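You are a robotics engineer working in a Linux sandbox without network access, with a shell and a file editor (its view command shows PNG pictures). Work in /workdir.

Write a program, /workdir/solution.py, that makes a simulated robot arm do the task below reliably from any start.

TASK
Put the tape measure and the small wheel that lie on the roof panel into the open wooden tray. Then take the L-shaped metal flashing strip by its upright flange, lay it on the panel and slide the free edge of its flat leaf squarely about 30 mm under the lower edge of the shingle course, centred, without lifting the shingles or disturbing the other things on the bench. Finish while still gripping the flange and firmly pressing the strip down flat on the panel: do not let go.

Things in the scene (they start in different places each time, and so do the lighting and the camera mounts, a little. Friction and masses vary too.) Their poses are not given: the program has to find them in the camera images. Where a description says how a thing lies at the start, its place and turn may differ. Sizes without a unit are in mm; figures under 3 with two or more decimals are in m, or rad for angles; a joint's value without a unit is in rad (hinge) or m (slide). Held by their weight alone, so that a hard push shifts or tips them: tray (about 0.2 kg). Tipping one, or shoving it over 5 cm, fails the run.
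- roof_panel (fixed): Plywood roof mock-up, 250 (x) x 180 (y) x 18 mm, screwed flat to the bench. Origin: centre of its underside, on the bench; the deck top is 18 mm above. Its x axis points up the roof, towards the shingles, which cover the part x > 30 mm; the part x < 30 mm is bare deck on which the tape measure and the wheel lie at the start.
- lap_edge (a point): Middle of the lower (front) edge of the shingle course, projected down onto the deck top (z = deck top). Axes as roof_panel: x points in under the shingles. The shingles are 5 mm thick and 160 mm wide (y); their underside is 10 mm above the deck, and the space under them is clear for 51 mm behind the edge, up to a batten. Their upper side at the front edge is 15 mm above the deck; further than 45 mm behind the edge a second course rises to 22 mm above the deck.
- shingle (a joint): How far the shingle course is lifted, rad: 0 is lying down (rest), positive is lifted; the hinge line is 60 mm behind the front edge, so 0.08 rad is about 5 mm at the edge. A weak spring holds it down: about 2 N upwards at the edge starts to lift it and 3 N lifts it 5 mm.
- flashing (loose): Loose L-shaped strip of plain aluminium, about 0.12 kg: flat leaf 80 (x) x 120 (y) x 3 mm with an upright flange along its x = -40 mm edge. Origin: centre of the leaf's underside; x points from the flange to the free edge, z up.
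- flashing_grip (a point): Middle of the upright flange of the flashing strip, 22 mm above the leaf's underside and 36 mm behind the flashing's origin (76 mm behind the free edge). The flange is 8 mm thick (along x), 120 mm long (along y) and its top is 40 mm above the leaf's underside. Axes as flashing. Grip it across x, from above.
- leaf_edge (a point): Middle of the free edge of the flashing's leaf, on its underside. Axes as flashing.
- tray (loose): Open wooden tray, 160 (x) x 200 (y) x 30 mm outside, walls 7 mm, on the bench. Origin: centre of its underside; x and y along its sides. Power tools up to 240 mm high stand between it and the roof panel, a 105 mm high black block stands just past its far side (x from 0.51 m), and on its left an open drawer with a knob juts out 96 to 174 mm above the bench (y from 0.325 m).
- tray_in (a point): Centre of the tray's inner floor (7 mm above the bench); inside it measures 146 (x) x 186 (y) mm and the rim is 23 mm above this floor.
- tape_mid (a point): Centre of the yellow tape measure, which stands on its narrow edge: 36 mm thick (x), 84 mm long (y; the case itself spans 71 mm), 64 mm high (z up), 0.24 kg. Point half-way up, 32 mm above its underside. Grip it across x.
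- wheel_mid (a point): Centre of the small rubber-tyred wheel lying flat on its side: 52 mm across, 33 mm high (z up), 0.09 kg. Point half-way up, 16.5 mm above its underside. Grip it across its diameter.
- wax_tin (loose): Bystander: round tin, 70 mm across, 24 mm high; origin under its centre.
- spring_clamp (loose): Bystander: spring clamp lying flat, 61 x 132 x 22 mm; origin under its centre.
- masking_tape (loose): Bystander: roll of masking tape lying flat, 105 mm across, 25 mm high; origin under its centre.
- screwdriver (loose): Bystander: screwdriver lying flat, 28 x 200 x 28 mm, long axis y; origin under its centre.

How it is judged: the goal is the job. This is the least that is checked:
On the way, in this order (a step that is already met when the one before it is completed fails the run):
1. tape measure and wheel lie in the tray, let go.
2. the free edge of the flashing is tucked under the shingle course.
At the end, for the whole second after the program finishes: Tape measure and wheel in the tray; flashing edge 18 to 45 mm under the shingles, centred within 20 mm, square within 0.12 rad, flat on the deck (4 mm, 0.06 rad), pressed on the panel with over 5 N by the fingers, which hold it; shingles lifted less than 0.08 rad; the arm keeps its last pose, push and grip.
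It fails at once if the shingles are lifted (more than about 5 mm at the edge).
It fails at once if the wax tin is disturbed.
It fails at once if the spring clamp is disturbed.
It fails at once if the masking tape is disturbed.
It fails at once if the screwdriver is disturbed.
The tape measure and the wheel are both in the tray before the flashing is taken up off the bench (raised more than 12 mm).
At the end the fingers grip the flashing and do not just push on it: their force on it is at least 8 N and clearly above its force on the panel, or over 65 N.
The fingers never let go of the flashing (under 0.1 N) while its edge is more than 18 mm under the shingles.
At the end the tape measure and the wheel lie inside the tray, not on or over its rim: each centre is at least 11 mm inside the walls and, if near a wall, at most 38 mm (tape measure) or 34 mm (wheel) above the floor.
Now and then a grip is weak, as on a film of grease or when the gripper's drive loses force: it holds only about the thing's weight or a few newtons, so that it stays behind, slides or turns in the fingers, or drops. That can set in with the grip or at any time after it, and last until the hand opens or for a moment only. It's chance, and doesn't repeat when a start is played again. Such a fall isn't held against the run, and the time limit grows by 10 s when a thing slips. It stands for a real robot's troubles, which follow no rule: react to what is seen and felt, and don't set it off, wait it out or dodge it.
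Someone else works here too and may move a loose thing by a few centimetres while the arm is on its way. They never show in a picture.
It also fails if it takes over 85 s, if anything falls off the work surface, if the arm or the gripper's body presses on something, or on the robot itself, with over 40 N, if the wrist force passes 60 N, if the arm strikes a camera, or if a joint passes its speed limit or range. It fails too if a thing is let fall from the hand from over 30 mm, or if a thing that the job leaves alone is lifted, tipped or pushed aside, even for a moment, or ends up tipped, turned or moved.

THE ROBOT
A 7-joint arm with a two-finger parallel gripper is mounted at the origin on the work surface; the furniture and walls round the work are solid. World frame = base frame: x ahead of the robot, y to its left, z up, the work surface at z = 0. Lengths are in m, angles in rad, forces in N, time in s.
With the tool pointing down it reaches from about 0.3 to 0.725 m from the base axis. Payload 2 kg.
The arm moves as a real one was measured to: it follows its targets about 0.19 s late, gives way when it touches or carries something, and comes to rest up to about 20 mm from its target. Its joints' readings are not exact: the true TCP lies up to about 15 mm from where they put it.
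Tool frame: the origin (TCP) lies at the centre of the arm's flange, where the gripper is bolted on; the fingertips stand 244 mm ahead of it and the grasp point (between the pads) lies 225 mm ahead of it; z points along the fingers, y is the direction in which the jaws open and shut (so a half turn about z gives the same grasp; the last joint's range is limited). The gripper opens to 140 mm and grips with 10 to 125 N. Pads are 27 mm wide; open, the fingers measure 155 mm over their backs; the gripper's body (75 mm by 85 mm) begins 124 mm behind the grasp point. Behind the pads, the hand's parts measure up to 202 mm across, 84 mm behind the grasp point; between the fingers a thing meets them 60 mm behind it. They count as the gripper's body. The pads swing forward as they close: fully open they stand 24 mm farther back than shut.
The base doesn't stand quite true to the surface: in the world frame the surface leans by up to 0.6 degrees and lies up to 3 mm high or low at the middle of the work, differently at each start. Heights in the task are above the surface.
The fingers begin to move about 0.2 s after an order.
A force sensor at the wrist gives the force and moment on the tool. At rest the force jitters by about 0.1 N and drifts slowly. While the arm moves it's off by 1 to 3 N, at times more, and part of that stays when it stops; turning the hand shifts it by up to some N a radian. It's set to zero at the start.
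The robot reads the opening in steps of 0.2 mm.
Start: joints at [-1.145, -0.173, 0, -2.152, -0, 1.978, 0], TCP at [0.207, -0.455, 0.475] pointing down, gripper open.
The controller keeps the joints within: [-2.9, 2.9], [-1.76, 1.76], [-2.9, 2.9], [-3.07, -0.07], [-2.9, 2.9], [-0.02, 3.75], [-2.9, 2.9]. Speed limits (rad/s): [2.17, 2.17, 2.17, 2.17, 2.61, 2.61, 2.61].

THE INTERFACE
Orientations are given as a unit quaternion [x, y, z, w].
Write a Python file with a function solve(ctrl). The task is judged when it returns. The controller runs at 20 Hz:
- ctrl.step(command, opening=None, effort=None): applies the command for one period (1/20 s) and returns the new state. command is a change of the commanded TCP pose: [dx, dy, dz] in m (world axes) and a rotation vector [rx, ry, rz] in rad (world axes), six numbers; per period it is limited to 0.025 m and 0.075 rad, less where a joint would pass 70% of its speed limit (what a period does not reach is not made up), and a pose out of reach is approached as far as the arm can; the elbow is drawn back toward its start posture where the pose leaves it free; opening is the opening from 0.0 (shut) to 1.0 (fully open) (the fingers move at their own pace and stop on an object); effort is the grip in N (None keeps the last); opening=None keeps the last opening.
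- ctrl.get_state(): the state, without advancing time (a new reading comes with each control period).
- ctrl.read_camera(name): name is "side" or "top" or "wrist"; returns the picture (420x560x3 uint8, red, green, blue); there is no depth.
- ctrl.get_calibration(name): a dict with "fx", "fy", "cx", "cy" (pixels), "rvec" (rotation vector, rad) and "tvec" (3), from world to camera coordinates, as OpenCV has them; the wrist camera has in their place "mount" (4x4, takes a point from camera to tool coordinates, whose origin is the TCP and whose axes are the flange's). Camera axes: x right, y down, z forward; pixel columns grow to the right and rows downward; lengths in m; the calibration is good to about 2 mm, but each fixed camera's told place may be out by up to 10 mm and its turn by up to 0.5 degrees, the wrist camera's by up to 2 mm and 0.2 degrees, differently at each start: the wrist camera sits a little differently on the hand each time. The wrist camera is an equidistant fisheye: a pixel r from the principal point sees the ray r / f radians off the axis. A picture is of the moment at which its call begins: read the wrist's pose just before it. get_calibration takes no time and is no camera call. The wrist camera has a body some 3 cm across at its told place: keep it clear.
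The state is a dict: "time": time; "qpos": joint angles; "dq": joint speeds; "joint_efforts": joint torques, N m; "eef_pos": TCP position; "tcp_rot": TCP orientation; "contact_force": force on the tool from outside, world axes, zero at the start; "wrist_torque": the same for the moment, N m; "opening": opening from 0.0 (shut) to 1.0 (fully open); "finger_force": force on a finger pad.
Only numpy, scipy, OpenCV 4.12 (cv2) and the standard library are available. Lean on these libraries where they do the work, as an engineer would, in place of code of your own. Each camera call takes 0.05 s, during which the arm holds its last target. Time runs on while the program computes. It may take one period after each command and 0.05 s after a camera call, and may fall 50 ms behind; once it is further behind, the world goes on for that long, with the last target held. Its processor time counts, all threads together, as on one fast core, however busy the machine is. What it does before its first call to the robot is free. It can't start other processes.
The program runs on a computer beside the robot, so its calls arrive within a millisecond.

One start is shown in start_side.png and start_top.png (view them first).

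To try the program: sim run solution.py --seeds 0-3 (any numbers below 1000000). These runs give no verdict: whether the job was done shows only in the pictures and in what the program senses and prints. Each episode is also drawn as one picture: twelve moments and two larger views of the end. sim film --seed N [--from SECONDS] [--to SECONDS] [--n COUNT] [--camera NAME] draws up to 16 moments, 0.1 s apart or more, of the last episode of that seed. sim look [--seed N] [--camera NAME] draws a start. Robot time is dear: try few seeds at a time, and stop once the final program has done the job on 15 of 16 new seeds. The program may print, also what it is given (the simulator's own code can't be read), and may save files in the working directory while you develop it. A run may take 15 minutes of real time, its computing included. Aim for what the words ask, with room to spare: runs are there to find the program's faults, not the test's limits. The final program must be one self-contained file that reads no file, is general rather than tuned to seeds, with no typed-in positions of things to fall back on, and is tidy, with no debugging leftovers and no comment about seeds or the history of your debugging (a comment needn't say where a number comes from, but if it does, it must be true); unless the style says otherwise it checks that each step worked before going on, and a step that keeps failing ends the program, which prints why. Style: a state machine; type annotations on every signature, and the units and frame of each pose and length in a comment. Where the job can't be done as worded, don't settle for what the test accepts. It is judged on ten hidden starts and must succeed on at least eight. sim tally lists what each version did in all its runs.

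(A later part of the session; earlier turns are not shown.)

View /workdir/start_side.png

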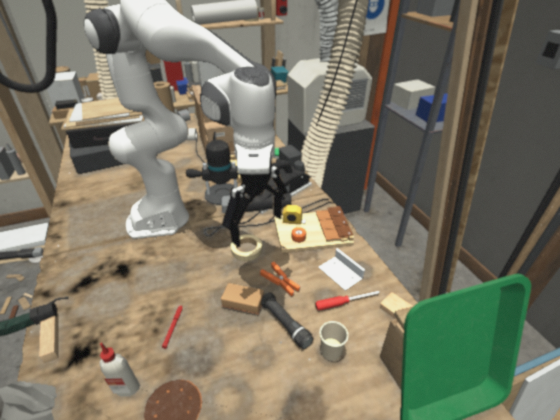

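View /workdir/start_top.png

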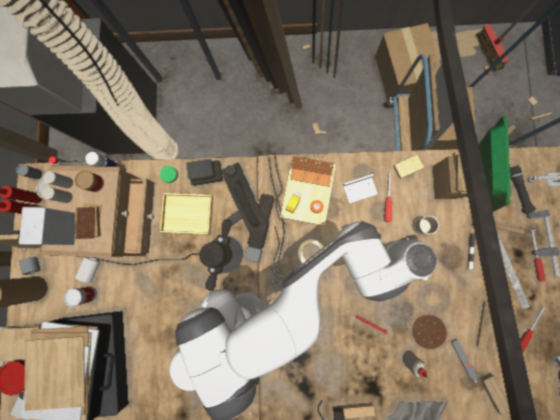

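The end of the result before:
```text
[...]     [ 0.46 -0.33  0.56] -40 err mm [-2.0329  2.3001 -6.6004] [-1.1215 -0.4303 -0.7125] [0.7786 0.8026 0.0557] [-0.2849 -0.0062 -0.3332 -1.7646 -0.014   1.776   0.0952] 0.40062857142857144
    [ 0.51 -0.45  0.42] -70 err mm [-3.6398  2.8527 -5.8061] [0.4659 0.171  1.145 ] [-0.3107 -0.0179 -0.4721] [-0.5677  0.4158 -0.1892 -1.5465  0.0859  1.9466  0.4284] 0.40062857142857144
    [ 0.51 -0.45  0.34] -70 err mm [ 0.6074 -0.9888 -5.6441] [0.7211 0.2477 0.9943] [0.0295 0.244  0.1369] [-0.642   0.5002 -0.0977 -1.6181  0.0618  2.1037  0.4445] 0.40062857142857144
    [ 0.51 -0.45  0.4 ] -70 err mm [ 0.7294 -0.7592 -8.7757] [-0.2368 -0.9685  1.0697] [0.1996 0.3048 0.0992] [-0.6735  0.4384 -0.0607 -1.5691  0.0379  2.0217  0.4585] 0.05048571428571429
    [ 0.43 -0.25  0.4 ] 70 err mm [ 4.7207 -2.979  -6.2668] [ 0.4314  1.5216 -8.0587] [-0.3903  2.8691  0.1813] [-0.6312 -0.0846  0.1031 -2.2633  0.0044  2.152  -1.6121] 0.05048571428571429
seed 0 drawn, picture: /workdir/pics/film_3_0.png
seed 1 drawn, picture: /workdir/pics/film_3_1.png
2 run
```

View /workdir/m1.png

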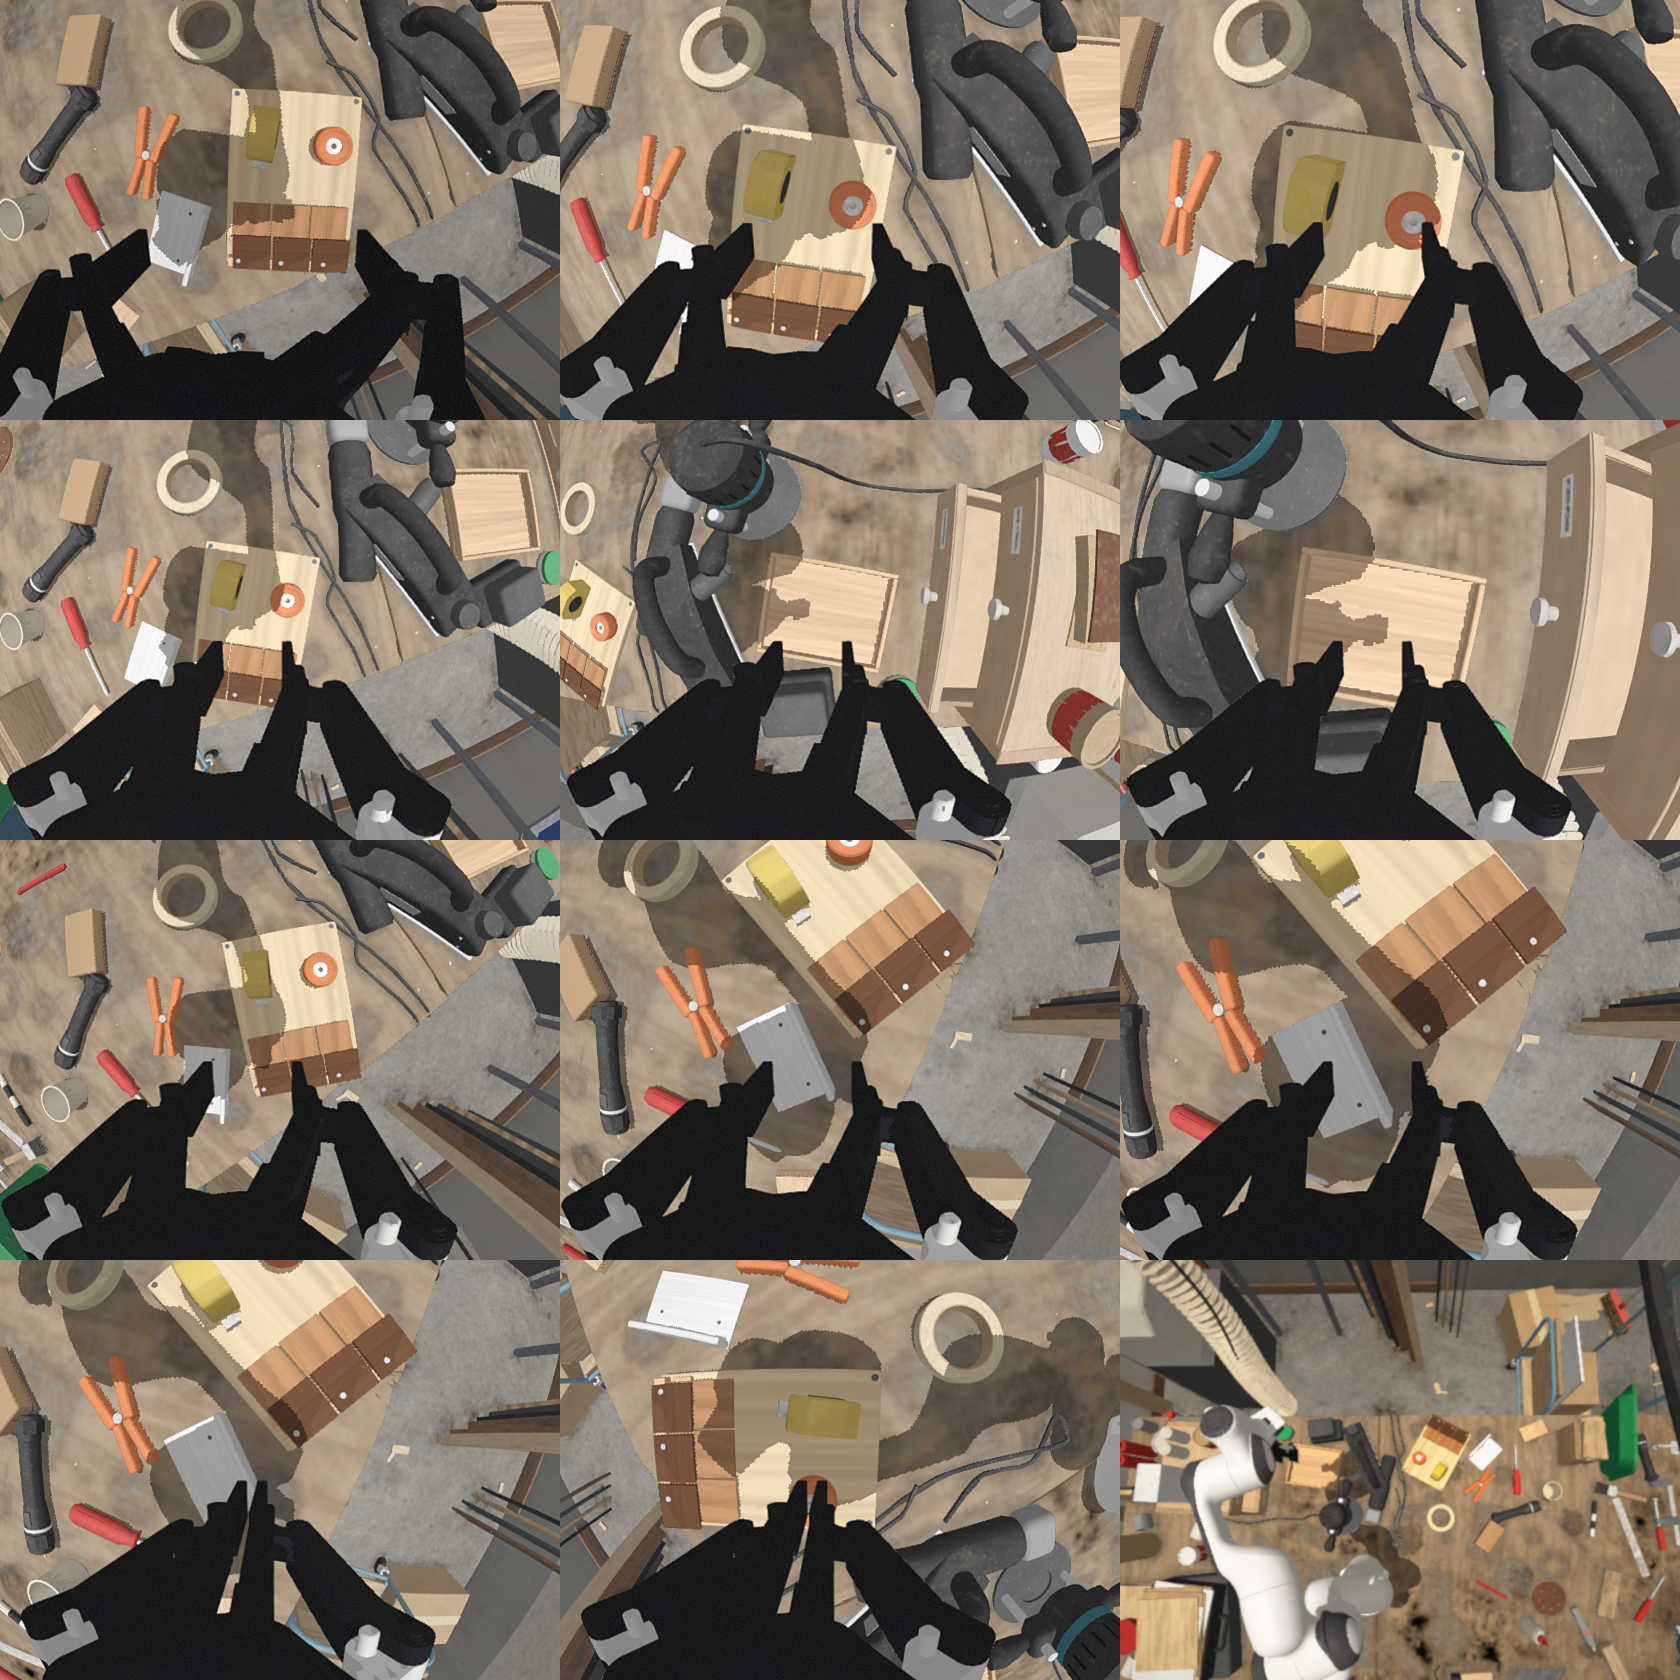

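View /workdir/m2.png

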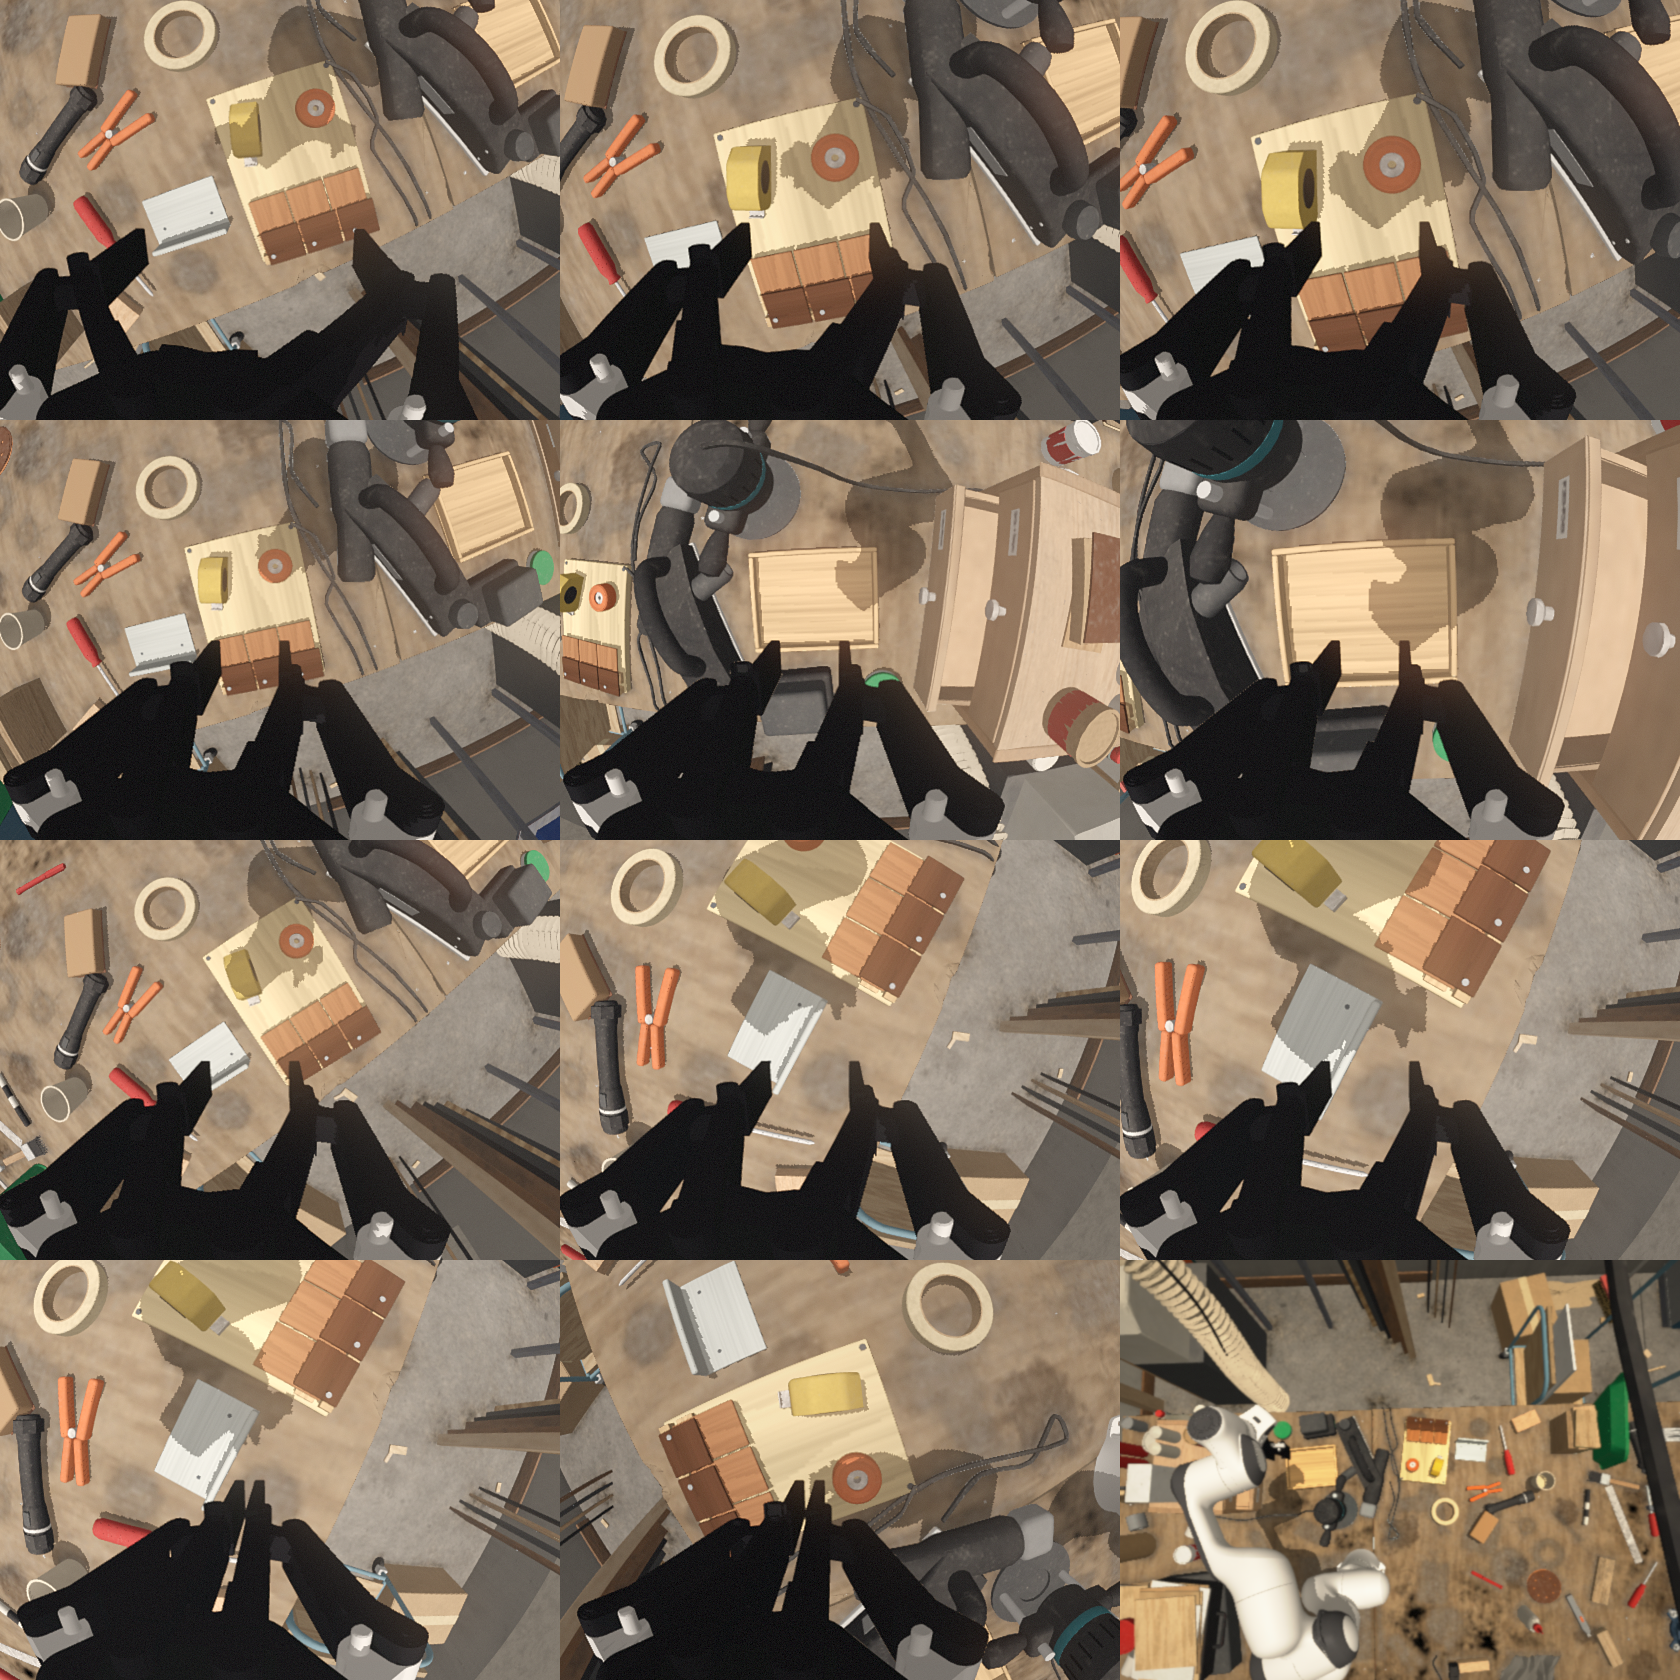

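```bash
cd /workdir; python3 - <<'E'
import cv2,numpy as np,pickle
np.set_printoptions(precision=1,suppress=True,linewidth=200)
cal,log,pics=pickle.load(open('data/p1_0.pkl','rb'))
for i in list(range(50,125,2)):
    P,q,s=log[i]; print(round(s['time'],2),P*1e3,(s['eef_pos']-P)*1e3,s['contact_force'],round(s['opening'],3),s['wrist_torque'].round(2))
rows=[]
for k in range(2):
    cal,log,pics=pickle.load(open(f'data/p1_{k}.pkl','rb'))
    for j in (3,4,10,14):
        im=cv2.GaussianBlur(pics[j][2],(0,0),0.7).astype('f')+4
        L=np.log(im)
        a=L[...,0]-L[...,1]; b=L[...,1]-L[...,2]
        rows.append(np.hstack([np.clip(a*400+30,0,255),np.clip(b*300+30,0,255)]))
cv2.imwrite('m1.png',np.hstack([np.vstack(rows[:4]),np.vstack(rows[4:])]).astype('u1'))
E
```

View /workdir/m1.png

View /workdir/pics/film_3_0.png

```text
2.7 [ 460. -330.  500.] [-3.1  2.6 -6.4] [-2.   0.1 -0.6] 1.0 [-0.   0.1  0. ]
2.85 [ 460.  -329.9  499.9] [-3.   2.5 -6.3] [-2.2 -0.1 -0.6] 1.0 [-0.1  0.1  0. ]
2.95 [ 459.5 -327.9  497.9] [-2.5  0.5 -4.3] [-2.1 -0.  -0.6] 1.0 [-0.1  0.1  0. ]
3.05 [ 457.9 -321.7  491.7] [-0.8 -5.4  1.9] [-1.9 -0.4 -0.8] 0.93 [-0.1  0.1  0. ]
3.15 [ 455.3 -311.2  481.2] [  2.7 -14.6  11.6] [-1.5 -1.1 -0.2] 0.751 [-0.2  0.1  0. ]
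3.25 [ 451.9 -297.5  467.5] [  7.2 -24.   20.2] [-1.7 -1.3  1.5] 0.603 [-0.2  0.1  0. ]
3.35 [ 448.1 -282.5  452.5] [ 12.  -31.   23.9] [-2.  -1.7  1.1] 0.599 [-0.1  0.1  0. ]
3.45 [ 444.7 -268.8  438.8] [ 15.7 -33.5  22.2] [-2.  -0.7  1. ] 0.599 [-0.1  0.   0. ]
3.55 [ 442.1 -258.3  428.3] [ 16.9 -30.4  16.3] [-1.6 -0.8 -0.9] 0.599 [-0.1  0.   0. ]
3.65 [ 440.5 -252.1  422.1] [ 15.5 -23.1   8.1] [-2.4  0.2 -1.1] 0.599 [-0.  0.  0.]
3.75 [ 440.  -250.1  420.1] [ 12.4 -14.2  -0.3] [-2.2  0.5 -1.4] 0.599 [0. 0. 0.]
3.85 [ 440. -250.  420.] [ 9.1 -7.4 -5.8] [-2.2  0.1 -0.5] 0.599 [0. 0. 0.]
3.95 [ 440. -250.  420.] [ 6.9 -4.3 -7.3] [-2.4  0.2 -0.5] 0.599 [-0.   0.1  0. ]
4.05 [ 440. -250.  420.] [ 5.6 -3.4 -6.7] [-2.3  0.  -0.1] 0.599 [-0.1  0.   0. ]
4.15 [ 440. -250.  420.] [ 5.  -3.4 -5.8] [-2.3  0.   0.1] 0.599 [-0.1  0.   0. ]
4.25 [ 440. -250.  420.] [ 4.8 -3.6 -5.3] [-1.9 -0.1  0.1] 0.599 [-0.1  0.   0. ]
4.35 [ 440. -250.  420.] [ 4.7 -3.7 -5.3] [-2.  -0.3 -0.1] 0.599 [-0.1  0.   0. ]
4.45 [ 440. -250.  420.] [ 4.7 -3.7 -5.4] [-2.  -0.1 -0.3] 0.599 [-0.1  0.   0. ]
4.55 [ 440. -250.  420.] [ 4.7 -3.6 -5.5] [-1.9 -0.1 -0.1] 0.599 [-0.1  0.   0. ]
4.7 [ 440.  -250.   419.9] [ 4.7 -3.6 -5.3] [-2.2 -0.1 -0.1] 0.599 [-0.1  0.   0. ]
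4.8 [ 440.  -250.   417.1] [ 4.7 -3.6 -2.6] [-2.  -0.2 -0.2] 0.599 [-0.1  0.   0. ]
4.9 [ 440.  -250.   409.2] [ 4.6 -3.5  4.8] [-1.9 -0.3  0. ] 0.529 [-0.1  0.   0. ]
5.0 [ 440. -250.  397.] [ 4.  -3.2 14.6] [-2.  -0.6  0.5] 0.5 [-0.1  0.   0. ]
5.1 [ 440. -250.  383.] [ 2.4 -2.3 22.7] [-2.7 -0.4  0.4] 0.5 [-0.1  0.1  0. ]
5.2 [ 440.  -250.   370.8] [ 0.6 -1.2 25.1] [-2.4 -0.8  0.3] 0.5 [-0.1  0.1  0. ]
5.3 [ 440.  -250.   362.9] [-0.6 -0.4 20.2] [-1.6 -0.3 -0.4] 0.5 [-0.1  0.1  0. ]
5.4 [ 440.  -250.   360.1] [-1.  -0.2 10.3] [-2.5  0.1 -1.3] 0.5 [-0.1  0.1  0. ]
5.5 [ 440. -250.  360.] [-1.  -0.3  1.1] [-2.5 -0.5 -1.1] 0.5 [-0.1  0.1  0. ]
5.6 [ 440. -250.  360.] [-0.6 -0.6 -3.1] [-2.4 -0.4 -0.6] 0.5 [-0.1  0.1  0. ]
5.7 [ 440. -250.  360.] [-0.5 -0.8 -3.6] [-2.3 -0.3  0.2] 0.5 [-0.1  0.1  0. ]
5.8 [ 440. -250.  360.] [-0.3 -0.8 -3.5] [-2.1 -0.3 -0.3] 0.5 [-0.1  0.   0. ]
5.9 [ 440. -250.  360.] [-0.3 -0.8 -3.5] [-2.1 -0.3  0.1] 0.5 [-0.1  0.   0. ]
6.0 [ 440. -250.  360.] [-0.3 -0.7 -3.5] [-1.9 -0.3  0. ] 0.5 [-0.1  0.   0. ]
6.1 [ 440. -250.  360.] [-0.3 -0.7 -3.5] [-2.1 -0.1  0. ] 0.5 [-0.1  0.   0. ]
6.2 [ 440. -250.  360.] [-0.3 -0.7 -3.5] [-2.  -0.2 -0.1] 0.5 [-0.1  0.   0. ]
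6.35 [ 440.  -250.   360.1] [-0.3 -0.7 -3.6] [-2.1 -0.2  0. ] 0.5 [-0.1  0.   0. ]
6.45 [ 440.  -250.   363.2] [-0.3 -0.7 -6.7] [-2.1 -0.2 -0.1] 0.5 [-0.1  0.   0. ]
6.55 [ 440.  -250.   372.9] [ -0.3  -0.7 -16.4] [-2.  -0.4 -0.2] 0.43 [-0.1  0.   0. ]
```

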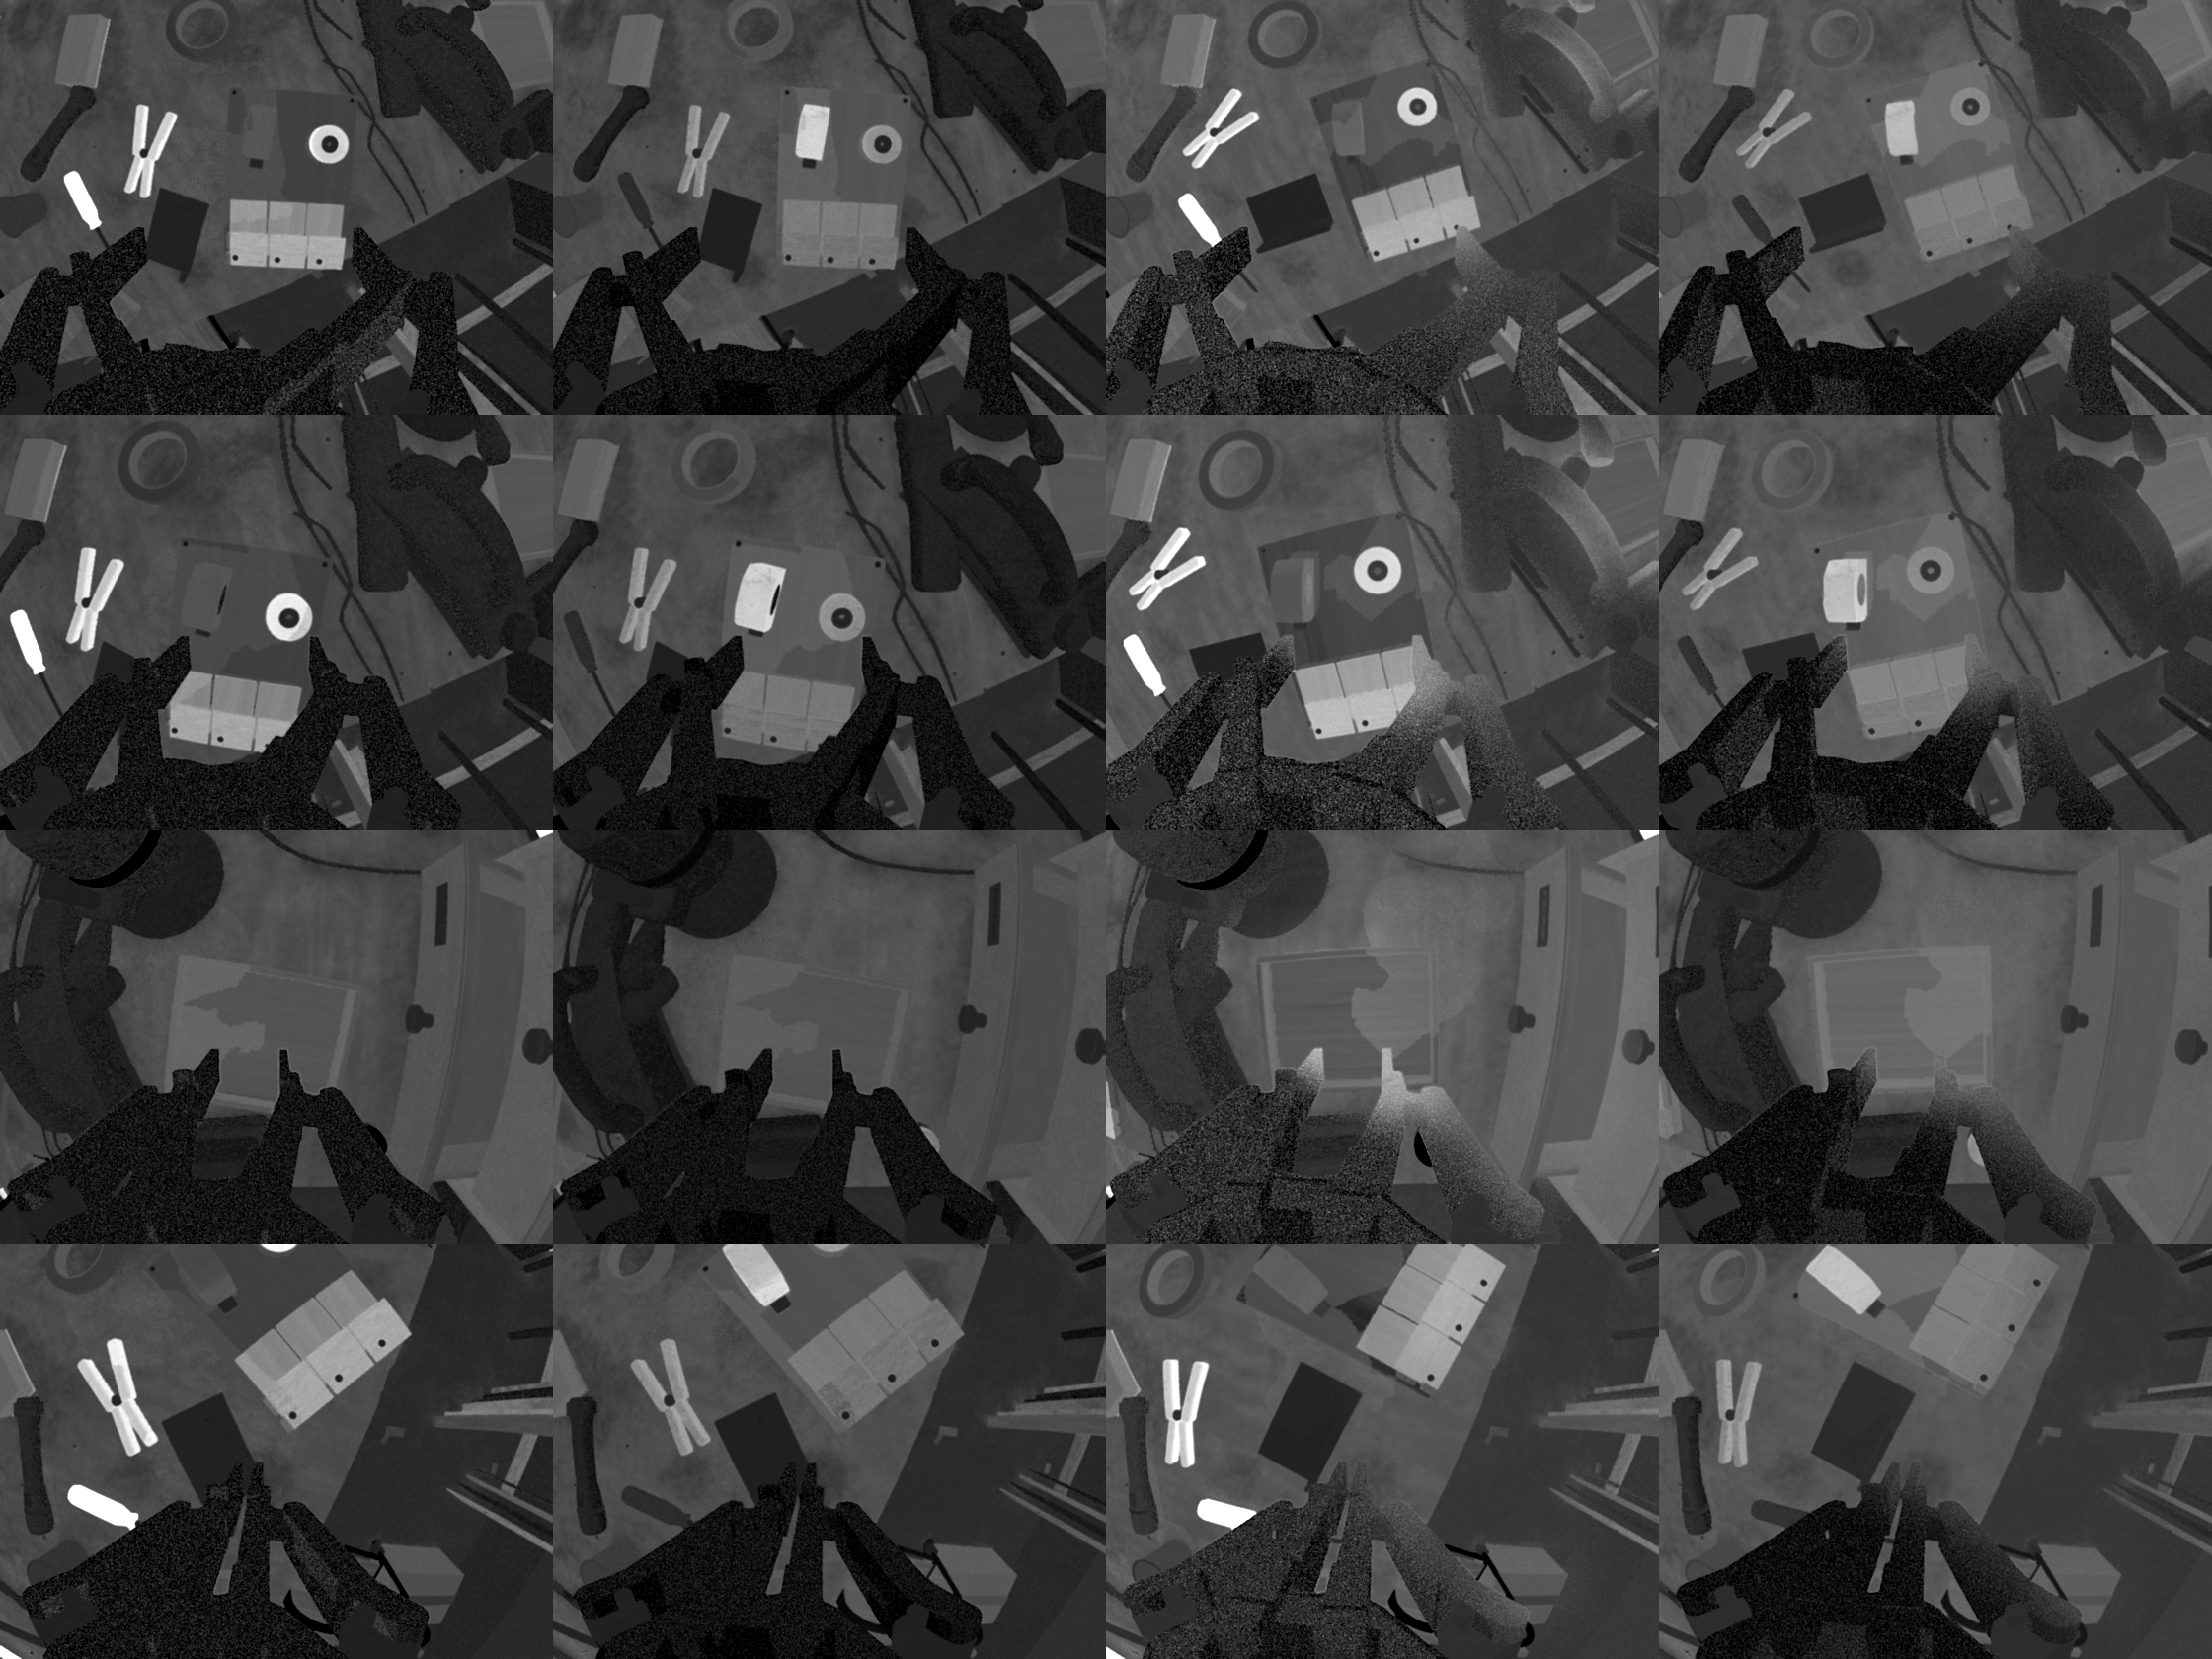

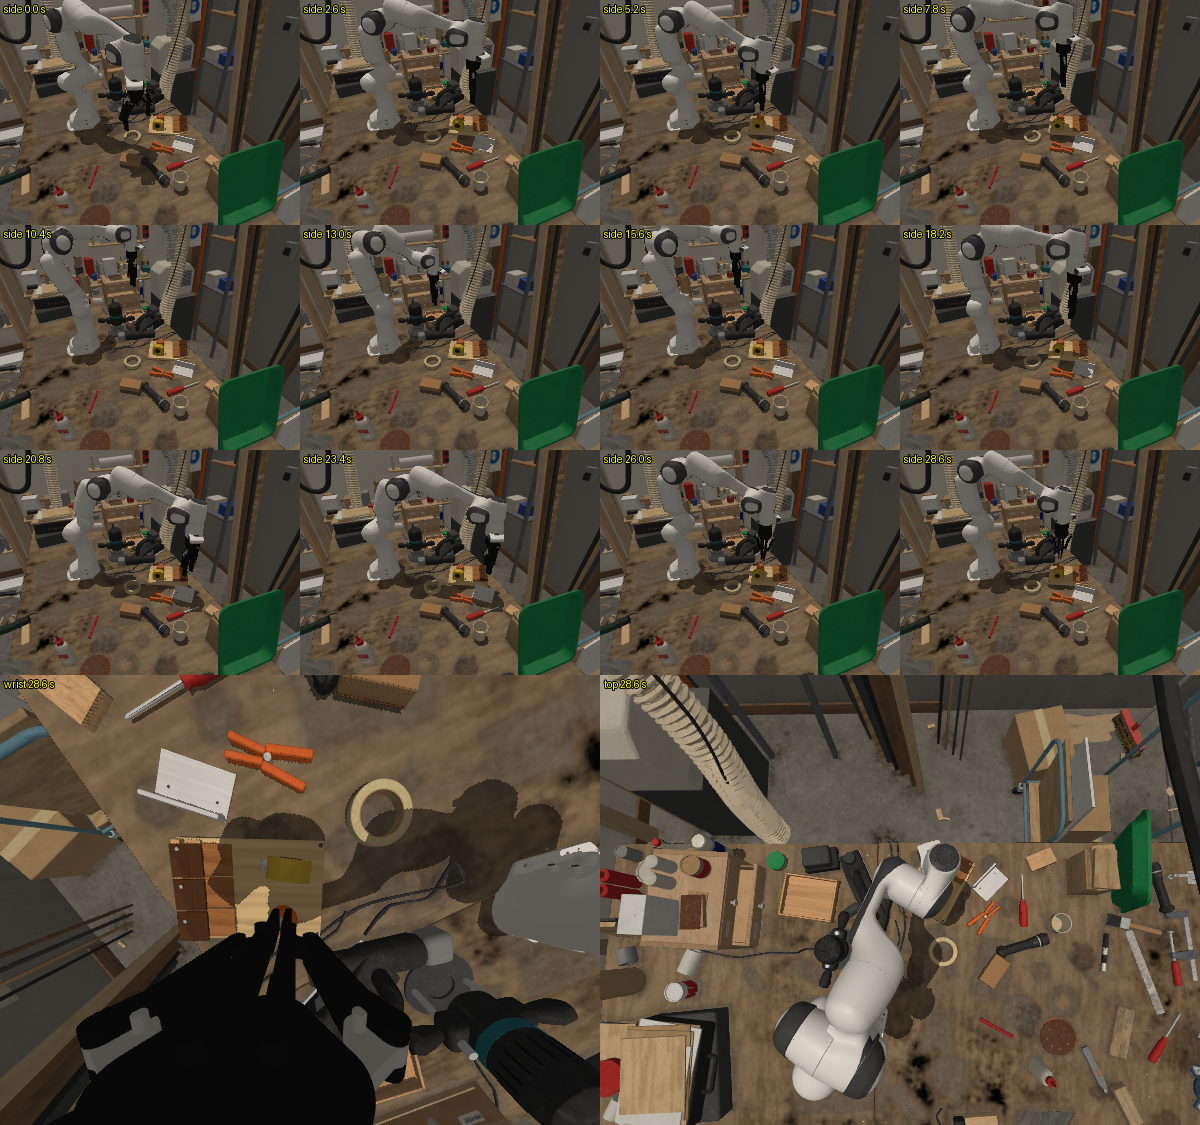

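```bash
cd /workdir; cat > probe2.py <<'E'
import numpy as np, cv2, pickle, time, os
from scipy.spatial.transform import Rotation as Rot
def down(psi): return Rot.from_euler('z',psi)*Rot.from_euler('x',np.pi)
G=np.array([0,0,.225])
def solve(ctrl):
    np.set_printoptions(precision=1,suppress=True,linewidth=200)
    s=ctrl.get_state(); R=Rot.from_quat(s['tcp_rot']); cP=s['eef_pos'].copy(); cR=R
    ref=np.r_[cP+R.apply(G),-1.145]; hist=[ref]*8; I=np.zeros(6); gains=[1,4]; e=np.zeros(6)
    def step(r,op=None,zfree=False):
        nonlocal s,cP,cR,ref,I,e
        ref=r; ex=np.mean(hist[-7:-2],0); R=Rot.from_quat(s['tcp_rot'])
        e=np.r_[ex[:3]-s['eef_pos']-R.apply(G),(down(ex[3])*R.inv()).as_rotvec()]
        if zfree: e[2]=0
        I+=gains[1]*.05*e; u=gains[0]*e+I
        tR=Rot.from_rotvec(u[3:])*down(r[3]); tP=r[:3]+u[:3]-tR.apply(G)
        dp=tP-cP; dr=(tR*cR.inv()).as_rotvec(); k=min(1,.0245/(np.linalg.norm(dp)+1e-9),.074/(np.linalg.norm(dr)+1e-9))
        s=ctrl.step(np.r_[dp,dr]*k,op); cP=cP+dp*k; cR=Rot.from_rotvec(dr*k)*cR; hist.append(r)
    def go(p,psi,T,op=None,wait=20):
        a=ref.copy(); b=np.r_[p,np.radians(psi)]; n=int(T*20); m=0; out=[]
        for i in range(n): step(a+(b-a)*(1-np.cos(np.pi*(i+1)/n))/2,op); m=np.maximum(m,abs(e))
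        for i in range(wait):
            step(b); R=Rot.from_quat(s['tcp_rot'])
            out.append((np.linalg.norm(b[:3]-s['eef_pos']-R.apply(G))*1e3,np.degrees((down(b[3])*R.inv()).magnitude())))
        out=np.array(out); print(' max',m[:3]*1e3,'mm',out[3::2,0],'deg',out[3::2,1])
    for g in ([0,3],[0.7,4],[1.4,6],[2.2,8]):
        gains[:]=g; print(g)
        go([.44,-.25,.22],-20,1.5,0.0); go([.45,-.27,.13],-30,.8);go([.455,-.265,.09],-30,.6); go([.5,-.42,.15],-70,1.3)
    gains[:]=[1,5]
    go([.395,-.2,.12],60,2.5)
    f0=s['contact_force'].copy(); r=ref.copy()
    for i in range(90):
        r=r.copy(); f=s['contact_force']-f0
        if f[2]<18: r[2]-=.002
        step(r,zfree=True)
        if i>22: R=Rot.from_quat(s['tcp_rot']); print(i,round(r[2]*1e3,1),(s['eef_pos']+R.apply(G))*1e3,s['contact_force']-f0,np.degrees(e[3:]),s['wrist_torque']*100,s['finger_force'],s['opening'])
E
sim run probe2.py --seeds 0
python3 - <<'E'
import cv2,numpy as np,subprocess
for s in range(24):
    o=subprocess.run(f'sim look --seed {s} --camera wrist',shell=True,capture_output=True,text=True).stdout
    cv2.imwrite(f'data/wr{s}.png',cv2.imread(o.split()[-1]))
ims=[cv2.imread(f'data/wr{s}.png')[30:330,260:560] for s in range(24)]
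cv2.imwrite('m1.png',np.vstack([np.hstack(ims[i:i+6]) for i in range(0,24,6)]))
E
```

View /workdir/m1.png

```text
seed 0: stopped at 30.46 s: the force at the wrist passed 60 N (30.46 s)
  peaks (forces smoothed over 0.04 s; joint_speed as a share of its limit): {'wrist_N': 96.26, 'joint_speed': 0.71}
  printed:
    [0, 3]
     max [12.5  5.7  4.4] mm [11.1  6.3  4.6  6.4  8.3  9.2  9.4  8.6  7.5] deg [0.7 0.5 0.5 0.7 0.9 1.  1.1 1.  1. ]
     max [ 7.2  1.6 10.4] mm [7.2 7.7 7.  6.3 5.  3.7 3.3 3.9 4.4] deg [0.8 0.6 0.3 0.2 0.1 0.3 0.5 0.6 0.7]
     max [4.  2.5 9.2] mm [4.9 5.  4.7 3.9 3.7 3.6 3.6 3.6 3.6] deg [0.8 0.7 0.5 0.3 0.1 0.1 0.  0.  0. ]
     max [4.9 3.4 9.6] mm [8.3 7.7 7.6 7.6 7.5 7.2 6.8 6.7 6.5] deg [0.8 0.5 0.4 0.4 0.4 0.4 0.4 0.5 0.5]
    [0.7, 4]
     max [4.  6.2 3.1] mm [2.3 1.9 1.9 2.  2.1 2.3 2.5 2.6 2.4] deg [0.5 0.3 0.4 0.4 0.4 0.3 0.3 0.3 0.3]
     max [5.3 1.3 7.5] mm [3.4 1.4 3.6 4.1 2.9 1.2 1.3 1.4 1.2] deg [0.8 0.3 0.3 0.4 0.3 0.3 0.3 0.3 0.2]
     max [2.1 1.2 4.2] mm [5.3 5.6 4.1 3.  2.8 3.  3.1 3.1 3.1] deg [0.3 0.3 0.1 0.2 0.3 0.4 0.4 0.4 0.4]
     max [5.1 3.6 9.3] mm [3.7 0.9 3.1 4.9 3.9 2.7 3.  3.1 3.1] deg [0.4 0.2 0.5 0.6 0.5 0.3 0.2 0.2 0.2]
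    [1.4, 6]
     max [4.1 6.3 2.9] mm [6.7 4.4 6.8 8.7 4.  4.3 8.1 4.5 3.8] deg [0.5 0.4 0.3 0.2 0.4 1.2 1.3 0.5 0.6]
     max [7.4 9.6 8.3] mm [16.  13.4  4.8 18.5 15.9  5.2 22.4 19.2  8.7] deg [0.7 0.7 1.5 1.7 0.8 1.4 2.2 1.1 1.8]
     max [21.2 42.4  5.4] mm [68.6 39.2 23.6 76.7 87.1 50.7 27.2 77.1 96.3] deg [2.2 1.1 3.1 2.7 2.1 2.8 3.9 2.7 2. ]
     max [74.3 81.4 38. ] mm [74.9 55.8 68.1 93.  95.3 78.5 70.9 83.  95.9] deg [4.7 5.1 4.1 3.7 4.6 5.3 5.3 4.2 4.3]
    [2.2, 8]
     max [84.3 67.9 96. ] mm [95.6 87.8 74.3 63.9 73.2 85.4 89.9 88.5 80.5] deg [11.5 11.   7.9  3.4  2.1  5.6  7.9  7.4  5.1]
     max [51.4 74.4 62.2] mm [ 99.   69.7  29.7  49.9  96.  111.6  85.2  40.1  44.7] deg [ 9.3  9.   6.3  2.5  5.6 10.  10.2  8.3  5.4]
seed 0 drawn, picture: /workdir/pics/film_4_0.png
1 run
```

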